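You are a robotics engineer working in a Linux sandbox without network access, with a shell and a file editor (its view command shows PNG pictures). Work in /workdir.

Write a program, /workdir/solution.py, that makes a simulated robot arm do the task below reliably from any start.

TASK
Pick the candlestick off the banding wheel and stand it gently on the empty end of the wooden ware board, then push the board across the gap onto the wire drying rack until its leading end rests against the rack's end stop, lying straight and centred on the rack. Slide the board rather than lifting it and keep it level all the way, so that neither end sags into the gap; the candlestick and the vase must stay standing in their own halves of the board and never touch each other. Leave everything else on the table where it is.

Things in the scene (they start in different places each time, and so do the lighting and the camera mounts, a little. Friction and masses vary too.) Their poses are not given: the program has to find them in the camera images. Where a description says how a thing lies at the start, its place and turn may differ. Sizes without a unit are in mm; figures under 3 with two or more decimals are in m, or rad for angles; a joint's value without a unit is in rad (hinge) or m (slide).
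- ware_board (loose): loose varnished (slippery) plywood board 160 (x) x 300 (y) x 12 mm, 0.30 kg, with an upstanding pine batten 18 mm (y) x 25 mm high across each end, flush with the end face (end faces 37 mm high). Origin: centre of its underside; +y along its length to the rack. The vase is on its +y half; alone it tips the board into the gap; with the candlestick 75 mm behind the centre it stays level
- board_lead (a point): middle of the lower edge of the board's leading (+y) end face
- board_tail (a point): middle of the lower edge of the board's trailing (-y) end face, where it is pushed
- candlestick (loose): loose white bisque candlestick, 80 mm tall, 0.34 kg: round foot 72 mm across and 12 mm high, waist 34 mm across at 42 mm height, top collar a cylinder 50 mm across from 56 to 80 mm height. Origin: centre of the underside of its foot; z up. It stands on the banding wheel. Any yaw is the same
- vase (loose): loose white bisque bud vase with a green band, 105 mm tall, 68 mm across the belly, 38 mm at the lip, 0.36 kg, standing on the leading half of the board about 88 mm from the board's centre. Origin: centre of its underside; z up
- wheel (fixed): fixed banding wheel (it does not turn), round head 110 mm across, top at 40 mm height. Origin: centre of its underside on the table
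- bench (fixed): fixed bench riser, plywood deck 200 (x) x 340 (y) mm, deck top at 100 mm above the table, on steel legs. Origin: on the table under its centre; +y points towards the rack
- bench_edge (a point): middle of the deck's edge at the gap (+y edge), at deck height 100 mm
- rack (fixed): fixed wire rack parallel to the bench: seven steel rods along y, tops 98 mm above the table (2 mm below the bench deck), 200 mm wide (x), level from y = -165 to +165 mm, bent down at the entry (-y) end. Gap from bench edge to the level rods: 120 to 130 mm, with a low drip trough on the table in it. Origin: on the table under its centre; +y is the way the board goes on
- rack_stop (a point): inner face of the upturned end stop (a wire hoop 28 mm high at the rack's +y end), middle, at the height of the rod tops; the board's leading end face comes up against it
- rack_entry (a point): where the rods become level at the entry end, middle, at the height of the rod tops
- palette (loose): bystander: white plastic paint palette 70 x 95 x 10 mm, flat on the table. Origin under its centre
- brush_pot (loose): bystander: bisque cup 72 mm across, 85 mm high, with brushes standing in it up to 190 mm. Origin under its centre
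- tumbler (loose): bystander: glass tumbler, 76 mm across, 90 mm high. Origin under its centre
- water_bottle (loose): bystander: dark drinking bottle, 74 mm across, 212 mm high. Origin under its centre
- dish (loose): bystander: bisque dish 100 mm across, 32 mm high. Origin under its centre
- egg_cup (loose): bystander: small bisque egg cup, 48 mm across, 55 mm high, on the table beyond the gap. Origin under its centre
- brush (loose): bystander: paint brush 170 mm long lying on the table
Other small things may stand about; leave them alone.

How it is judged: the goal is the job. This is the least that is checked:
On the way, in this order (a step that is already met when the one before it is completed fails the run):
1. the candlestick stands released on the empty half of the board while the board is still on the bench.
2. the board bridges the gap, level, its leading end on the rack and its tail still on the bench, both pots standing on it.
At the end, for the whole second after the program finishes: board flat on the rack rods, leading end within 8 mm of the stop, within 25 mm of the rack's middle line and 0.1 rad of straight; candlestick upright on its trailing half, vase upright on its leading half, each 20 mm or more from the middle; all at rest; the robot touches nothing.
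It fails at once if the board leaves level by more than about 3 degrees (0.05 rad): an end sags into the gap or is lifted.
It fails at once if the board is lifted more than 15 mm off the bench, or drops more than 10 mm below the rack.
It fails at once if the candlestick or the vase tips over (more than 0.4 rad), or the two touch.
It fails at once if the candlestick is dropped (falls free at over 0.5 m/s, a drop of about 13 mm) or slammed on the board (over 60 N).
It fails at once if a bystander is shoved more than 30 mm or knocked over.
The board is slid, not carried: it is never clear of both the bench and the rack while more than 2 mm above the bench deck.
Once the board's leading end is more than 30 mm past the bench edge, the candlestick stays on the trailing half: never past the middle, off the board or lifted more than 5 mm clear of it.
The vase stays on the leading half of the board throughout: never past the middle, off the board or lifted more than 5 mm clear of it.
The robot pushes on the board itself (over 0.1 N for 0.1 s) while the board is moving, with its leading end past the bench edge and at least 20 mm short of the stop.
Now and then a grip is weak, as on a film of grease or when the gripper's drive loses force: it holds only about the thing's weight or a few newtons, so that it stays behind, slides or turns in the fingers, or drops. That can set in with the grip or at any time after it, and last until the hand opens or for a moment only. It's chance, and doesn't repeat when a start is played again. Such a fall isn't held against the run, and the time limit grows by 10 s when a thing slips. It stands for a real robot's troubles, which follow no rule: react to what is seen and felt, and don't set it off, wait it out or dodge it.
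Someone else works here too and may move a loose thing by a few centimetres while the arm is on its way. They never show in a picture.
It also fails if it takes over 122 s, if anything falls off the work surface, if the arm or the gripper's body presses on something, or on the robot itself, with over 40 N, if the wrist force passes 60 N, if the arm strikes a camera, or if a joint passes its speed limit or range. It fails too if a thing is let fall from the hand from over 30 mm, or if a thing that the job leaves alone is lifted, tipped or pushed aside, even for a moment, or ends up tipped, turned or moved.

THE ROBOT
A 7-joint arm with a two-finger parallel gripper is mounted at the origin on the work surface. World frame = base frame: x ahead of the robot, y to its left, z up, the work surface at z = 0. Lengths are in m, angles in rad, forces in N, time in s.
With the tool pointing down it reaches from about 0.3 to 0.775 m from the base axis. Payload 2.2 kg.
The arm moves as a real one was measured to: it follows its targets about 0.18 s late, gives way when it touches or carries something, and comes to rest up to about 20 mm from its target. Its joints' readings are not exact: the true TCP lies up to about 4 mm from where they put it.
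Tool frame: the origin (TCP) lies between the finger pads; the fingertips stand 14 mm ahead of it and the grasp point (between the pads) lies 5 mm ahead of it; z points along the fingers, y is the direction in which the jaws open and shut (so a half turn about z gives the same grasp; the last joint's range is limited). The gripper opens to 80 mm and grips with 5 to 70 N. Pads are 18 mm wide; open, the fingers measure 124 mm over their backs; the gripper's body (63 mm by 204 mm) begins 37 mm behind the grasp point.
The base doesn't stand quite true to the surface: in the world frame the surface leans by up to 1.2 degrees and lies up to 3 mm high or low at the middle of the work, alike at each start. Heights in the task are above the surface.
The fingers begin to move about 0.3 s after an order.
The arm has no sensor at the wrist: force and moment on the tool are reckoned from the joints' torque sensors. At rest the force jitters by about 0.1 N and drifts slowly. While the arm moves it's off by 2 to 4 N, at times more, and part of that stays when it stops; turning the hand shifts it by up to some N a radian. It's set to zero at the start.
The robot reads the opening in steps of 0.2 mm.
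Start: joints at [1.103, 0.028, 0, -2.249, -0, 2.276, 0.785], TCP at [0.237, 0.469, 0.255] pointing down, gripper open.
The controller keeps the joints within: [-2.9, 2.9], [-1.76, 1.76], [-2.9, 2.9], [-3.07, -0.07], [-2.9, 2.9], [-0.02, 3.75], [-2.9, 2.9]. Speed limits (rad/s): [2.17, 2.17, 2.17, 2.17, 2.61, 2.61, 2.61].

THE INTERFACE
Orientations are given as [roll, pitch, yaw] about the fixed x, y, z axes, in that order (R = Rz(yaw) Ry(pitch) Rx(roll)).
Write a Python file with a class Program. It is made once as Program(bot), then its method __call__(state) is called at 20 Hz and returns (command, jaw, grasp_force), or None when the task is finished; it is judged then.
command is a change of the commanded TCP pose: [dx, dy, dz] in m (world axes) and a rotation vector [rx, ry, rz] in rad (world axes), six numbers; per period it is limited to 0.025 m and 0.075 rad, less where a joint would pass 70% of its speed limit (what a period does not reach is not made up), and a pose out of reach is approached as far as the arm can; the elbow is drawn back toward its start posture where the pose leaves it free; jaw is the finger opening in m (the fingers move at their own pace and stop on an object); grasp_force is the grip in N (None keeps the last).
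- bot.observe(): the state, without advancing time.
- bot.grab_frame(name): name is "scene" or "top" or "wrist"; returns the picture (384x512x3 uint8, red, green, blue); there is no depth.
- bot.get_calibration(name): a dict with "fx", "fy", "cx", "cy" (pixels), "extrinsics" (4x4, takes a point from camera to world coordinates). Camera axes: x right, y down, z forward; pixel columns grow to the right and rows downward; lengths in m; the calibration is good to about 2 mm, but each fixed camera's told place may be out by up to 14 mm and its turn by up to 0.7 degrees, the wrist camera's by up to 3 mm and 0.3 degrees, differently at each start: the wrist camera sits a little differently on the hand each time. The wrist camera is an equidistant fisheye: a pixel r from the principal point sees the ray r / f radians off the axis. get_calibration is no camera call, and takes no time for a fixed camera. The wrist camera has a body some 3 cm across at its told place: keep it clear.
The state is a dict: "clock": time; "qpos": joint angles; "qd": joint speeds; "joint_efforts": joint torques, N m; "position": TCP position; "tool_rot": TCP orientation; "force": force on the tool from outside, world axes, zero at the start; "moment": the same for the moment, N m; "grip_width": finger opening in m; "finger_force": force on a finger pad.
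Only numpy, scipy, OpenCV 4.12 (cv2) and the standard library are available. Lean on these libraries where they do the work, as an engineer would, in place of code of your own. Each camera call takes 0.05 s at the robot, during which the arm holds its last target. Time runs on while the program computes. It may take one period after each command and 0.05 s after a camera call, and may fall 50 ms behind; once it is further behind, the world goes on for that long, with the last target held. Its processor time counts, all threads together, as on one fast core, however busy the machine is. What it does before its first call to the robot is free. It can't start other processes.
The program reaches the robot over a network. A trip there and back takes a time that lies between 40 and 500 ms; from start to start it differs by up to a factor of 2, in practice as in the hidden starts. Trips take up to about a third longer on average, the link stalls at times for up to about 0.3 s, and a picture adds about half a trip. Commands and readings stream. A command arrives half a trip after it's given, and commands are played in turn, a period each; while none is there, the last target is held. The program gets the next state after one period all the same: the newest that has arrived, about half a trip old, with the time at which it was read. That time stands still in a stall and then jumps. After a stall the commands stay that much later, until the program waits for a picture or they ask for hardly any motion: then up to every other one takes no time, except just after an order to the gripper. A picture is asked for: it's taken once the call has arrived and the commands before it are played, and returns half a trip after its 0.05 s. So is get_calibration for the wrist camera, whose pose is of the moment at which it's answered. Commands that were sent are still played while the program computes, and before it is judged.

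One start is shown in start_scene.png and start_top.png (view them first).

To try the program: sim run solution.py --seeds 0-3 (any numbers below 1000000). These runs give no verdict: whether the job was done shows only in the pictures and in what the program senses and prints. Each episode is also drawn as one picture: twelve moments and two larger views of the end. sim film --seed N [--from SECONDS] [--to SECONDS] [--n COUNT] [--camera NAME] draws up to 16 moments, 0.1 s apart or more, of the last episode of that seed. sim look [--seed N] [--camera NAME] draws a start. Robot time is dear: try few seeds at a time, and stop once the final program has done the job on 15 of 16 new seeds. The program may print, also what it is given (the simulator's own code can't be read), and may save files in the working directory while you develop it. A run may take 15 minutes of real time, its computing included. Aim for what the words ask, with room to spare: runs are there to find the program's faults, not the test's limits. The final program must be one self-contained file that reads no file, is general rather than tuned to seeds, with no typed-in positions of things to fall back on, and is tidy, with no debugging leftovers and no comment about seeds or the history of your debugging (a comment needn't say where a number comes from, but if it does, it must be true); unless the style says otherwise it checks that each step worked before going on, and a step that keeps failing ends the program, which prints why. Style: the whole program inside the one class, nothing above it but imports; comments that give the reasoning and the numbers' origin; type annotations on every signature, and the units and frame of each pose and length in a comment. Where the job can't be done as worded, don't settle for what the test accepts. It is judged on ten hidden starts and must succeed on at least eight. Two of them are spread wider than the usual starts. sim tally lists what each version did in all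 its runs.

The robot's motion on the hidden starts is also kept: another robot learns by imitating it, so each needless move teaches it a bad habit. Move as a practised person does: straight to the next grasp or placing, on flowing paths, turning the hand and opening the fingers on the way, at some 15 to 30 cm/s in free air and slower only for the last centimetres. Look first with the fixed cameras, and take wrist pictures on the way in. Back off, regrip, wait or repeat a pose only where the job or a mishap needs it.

View /workdir/start_scene.png

View /workdir/start_top.png

```bash
cd /workdir; ls -la; sim --help; sim run --help; sim look --help; sim film --help; nproc; python3 -c "import cv2,scipy,numpy;print(cv2.__version__,scipy.__version__,numpy.__version__)"
```

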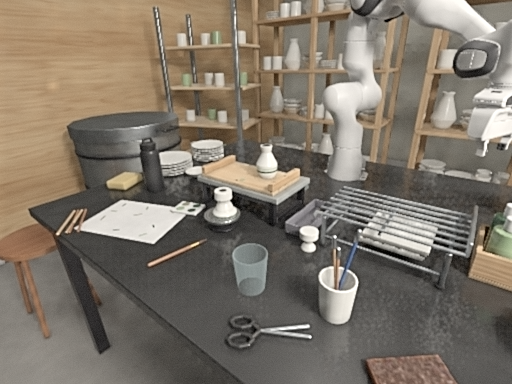

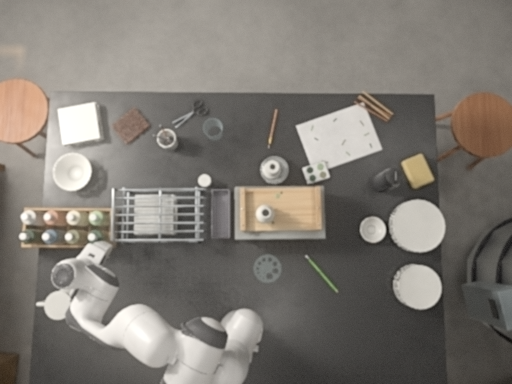

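```text
total 556
drwxr-xr-x  3 agent agent   4096 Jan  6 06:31 .
drwxr-xr-x 23 root  root    4096 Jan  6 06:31 ..
drwxr-xr-x  2 agent agent   4096 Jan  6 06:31 pics
-rw-r--r--  1 agent agent 309364 Jan  1  1970 start_scene.png
-rw-r--r--  1 agent agent 244149 Jan  1  1970 start_top.png
usage: sim [-h] {run,look,film,tally} ...

positional arguments:
  {run,look,film,tally}

options:
  -h, --help            show this help message and exit
usage: sim run [-h] [--seeds SEEDS] [--film] program

positional arguments:
  program

options:
  -h, --help     show this help message and exit
  --seeds SEEDS
  --film
usage: sim look [-h] [--seed SEED] [--camera CAMERA]

options:
  -h, --help       show this help message and exit
  --seed SEED
  --camera CAMERA
usage: sim film [-h] [--seed SEED] [--from START] [--to STOP] [--n N]
                [--camera CAMERA]

options:
  -h, --help       show this help message and exit
  --seed SEED
  --from START
  --to STOP
  --n N
  --camera CAMERA
4
4.12.0 1.16.1 2.3.5
```

```bash
cd /workdir; for s in 0 1 2; do sim look --seed $s; done; sim look --seed 0 --camera wrist; ls -la pics; sim tally
```

```text
picture: /workdir/pics/look_1.png
picture: /workdir/pics/look_2.png
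picture: /workdir/pics/look_3.png
picture: /workdir/pics/look_4.png
total 1172
drwxr-xr-x 2 agent agent   4096 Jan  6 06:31 .
drwxr-xr-x 3 agent agent   4096 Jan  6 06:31 ..
-rw-r--r-- 1 agent agent 300380 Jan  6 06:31 look_1.png
-rw-r--r-- 1 agent agent 308416 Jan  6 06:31 look_2.png
-rw-r--r-- 1 agent agent 301616 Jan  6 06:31 look_3.png
-rw-r--r-- 1 agent agent 272598 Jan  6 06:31 look_4.png
no runs yet
```

```bash
cd /workdir; for s in 0 1 2 3 4 5 6 7 8 9 10 11; do f=$(sim look --seed $s --camera top | cut -d' ' -f2); cp $f pics/top_$s.png;  f=$(sim look --seed $s --camera scene | cut -d' ' -f2); cp $f pics/scene_$s.png; done
python3 -c "
import cv2,numpy as np
for n in ['top','scene']:
    ims=[cv2.imread(f'pics/{n}_{s}.png') for s in range(12)]
    print(ims[0].shape)
    cv2.imwrite(f'pics/m_{n}.png',np.vstack([np.hstack(ims[i*3:i*3+3]) for i in range(4)]))
"
```

View /workdir/pics/m_top.png

View /workdir/pics/m_scene.png

View /workdir/pics/look_4.png

```text
(384, 512, 3)
(384, 512, 3)
```

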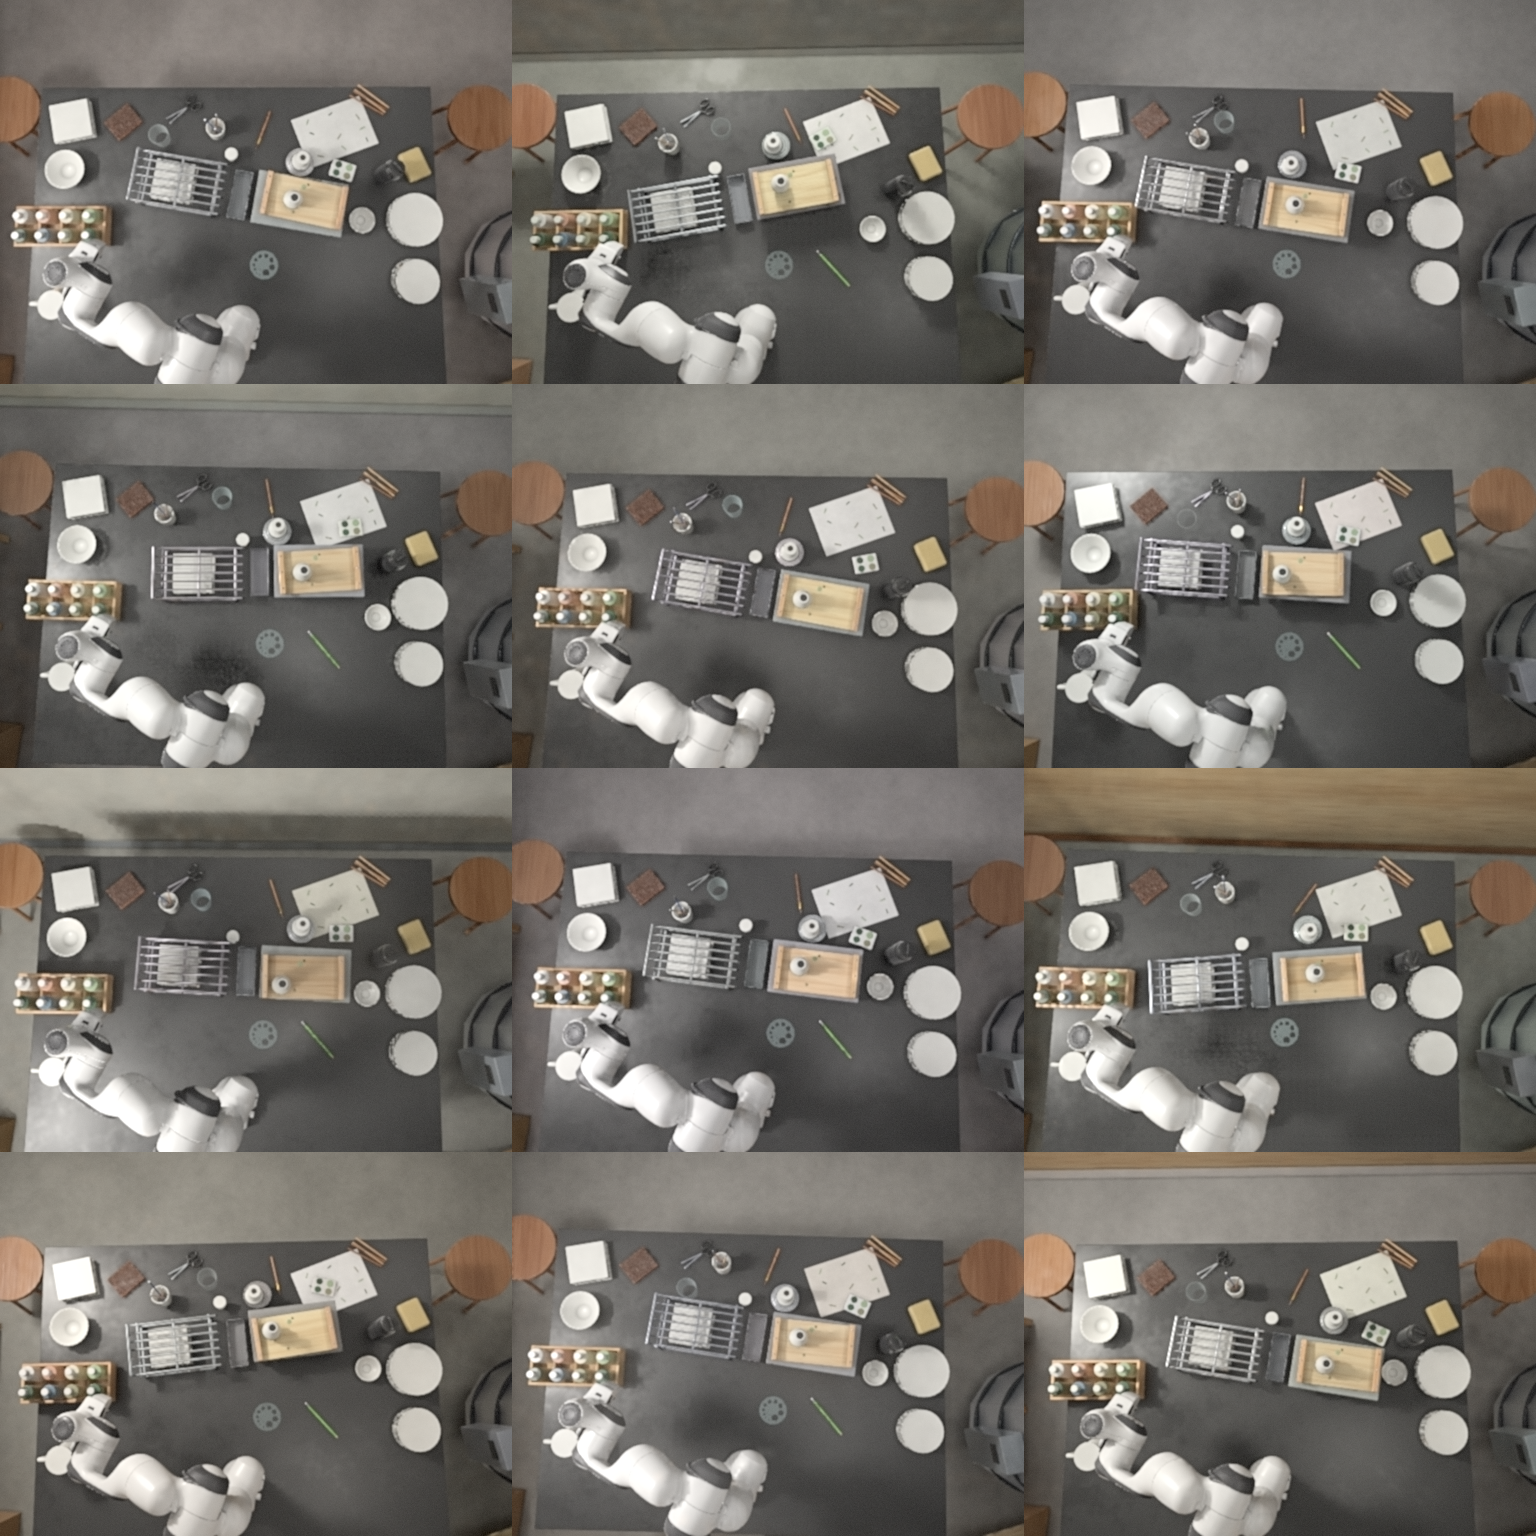

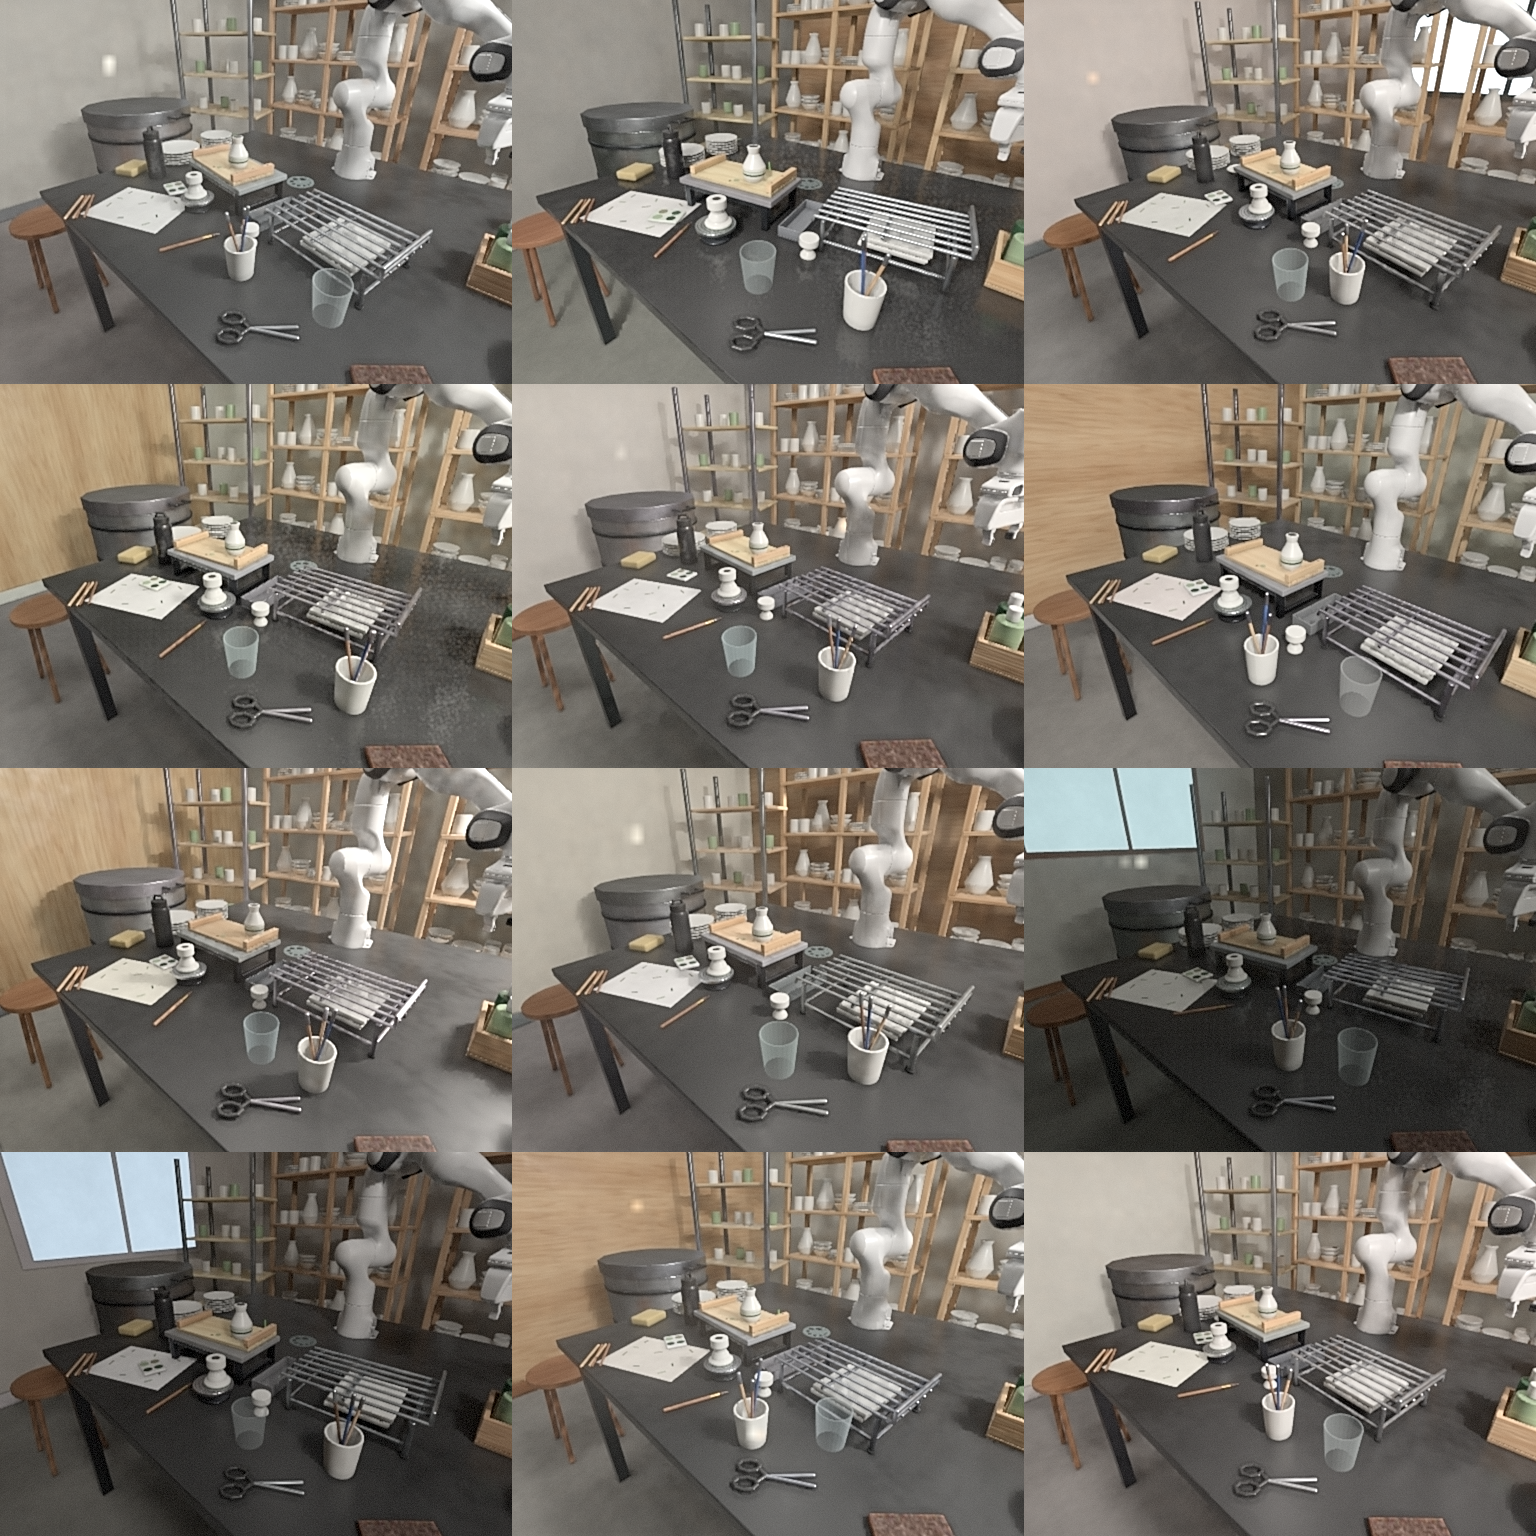

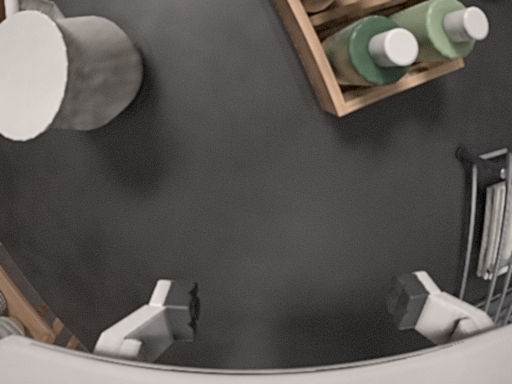

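```bash
cd /workdir; mkdir -p dev data; cat > dev/probe0.py <<'E'
import numpy as np, pickle, time, os
class Program:
    def __init__(s,bot):
        s.bot=bot; d={}
        d['st']=bot.observe()
        for n in ['top','scene','wrist']:
            d[n]=bot.grab_frame(n); d[n+'_c']=bot.get_calibration(n); print(n,bot.observe()['clock'])
        np.set_printoptions(precision=4,suppress=True)
        for n in ['top','scene','wrist']: print(n,d[n+'_c'])
        print(d['st'])
        pickle.dump(d,open(f'/workdir/data/p0_{time.time():.2f}.pkl','wb'))
    def __call__(s,st):
        print(st['clock']); return None
E
sim run dev/probe0.py --seeds 0-1; ls data
```

```text
seed 0: ran (3.57 s)
  peaks (forces smoothed over 0.04 s; joint_speed as a share of its limit): {'wrist_N': 0.08, 'joint_speed': 0.0}
  printed:
    top 0.4167
    scene 1.0417
    wrist 2.1
    top {'fx': 446.775453361237, 'fy': 446.775453361237, 'cx': 258.89531661959836, 'cy': 185.88328387866122, 'extrinsics': array([[-0.013 , -0.9934,  0.1136,  0.3421],
           [-0.9999,  0.0124, -0.0059, -0.0813],
           [ 0.0044, -0.1137, -0.9935,  1.7751],
           [ 0.    ,  0.    ,  0.    ,  1.    ]])}
    scene {'fx': 288.1264282913595, 'fy': 288.1264282913595, 'cx': 258.1523126777576, 'cy': 190.98353914210062, 'extrinsics': array([[-0.6572,  0.317 , -0.6838,  1.1347],
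           [ 0.7535,  0.3005, -0.5848,  0.4522],
           [ 0.0201, -0.8996, -0.4363,  0.4844],
           [ 0.    ,  0.    ,  0.    ,  1.    ]])}
    wrist {'fx': 297.3186396354542, 'fy': 297.3186396354542, 'cx': 250.7013115455104, 'cy': 190.38448049677143, 'extrinsics': array([[ 0.8924, -0.4208, -0.1627,  0.2546],
           [-0.4511, -0.8323, -0.322 ,  0.5455],
           [ 0.0001,  0.3607, -0.9327,  0.3303],
           [ 0.    ,  0.    ,  0.    ,  1.    ]])}
    {'clock': 0.0, 'qpos': array([ 1.1029,  0.0323,  0.0001, -2.2493,  0.    ,  2.2766,  0.7854]), 'qd': array([-0.0024, -0.0016, -0.0021, -0.0001,  0.001 ,  0.0033,  0.0004]), 'joint_efforts': array([ -0.3049, -29.7514,  -0.2622,  21.5604,   0.4824,   2.4625,
             0.0287]), 'position': array([0.2365, 0.4681, 0.2521]), 'tool_rot': array([-3.1416,  0.005 ,  1.103 ]), 'force': array([0., 0., 0.]), 'moment': array([-0.0024, -0.0016, -0.0037]), 'finger_force': 0.0, 'grip_width': 0.08058499999999999}
    2.1
seed 1: ran (2.81 s)
  peaks (forces smoothed over 0.04 s; joint_speed as a share of its limit): {'wrist_N': 0.08, 'joint_speed': 0.0}
  printed:
    top 0.2917
    scene 0.7083
    wrist 1.3833
    top {'fx': 446.775453361237, 'fy': 446.775453361237, 'cx': 258.89531661959836, 'cy': 185.88328387866122, 'extrinsics': array([[-0.0199, -0.9926,  0.1201,  0.3149],
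           [-0.9998,  0.0204,  0.0032, -0.0677],
           [-0.0057, -0.12  , -0.9928,  1.7901],
           [ 0.    ,  0.    ,  0.    ,  1.    ]])}
    scene {'fx': 288.1264282913595, 'fy': 288.1264282913595, 'cx': 258.1523126777576, 'cy': 190.98353914210062, 'extrinsics': array([[-0.6366,  0.3134, -0.7047,  1.1404],
           [ 0.7711,  0.2757, -0.5739,  0.4329],
           [ 0.0144, -0.9087, -0.4172,  0.4384],
           [ 0.    ,  0.    ,  0.    ,  1.    ]])}
    wrist {'fx': 297.3186396354542, 'fy': 297.3186396354542, 'cx': 250.7013115455104, 'cy': 190.38448049677143, 'extrinsics': array([[ 0.8924, -0.4208, -0.1627,  0.2546],
           [-0.4511, -0.8323, -0.322 ,  0.5455],
           [ 0.0001,  0.3607, -0.9327,  0.3303],
           [ 0.    ,  0.    ,  0.    ,  1.    ]])}
    {'clock': 0.0, 'qpos': array([ 1.1029,  0.0323,  0.0001, -2.2493,  0.    ,  2.2766,  0.7854]), 'qd': array([-0.0021, -0.0007,  0.0024,  0.002 ,  0.0013,  0.0015,  0.0011]), 'joint_efforts': array([ -0.3044, -29.7473,  -0.2602,  21.5653,   0.4861,   2.4641,
             0.0287]), 'position': array([0.2365, 0.4681, 0.2521]), 'tool_rot': array([-3.1416,  0.005 ,  1.103 ]), 'force': array([0., 0., 0.]), 'moment': array([ 0.0036, -0.0083,  0.0024]), 'finger_force': 0.0, 'grip_width': 0.08058499999999999}
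    1.3833
2 run
p0_1799217154.45.pkl
p0_1799217154.92.pkl
```

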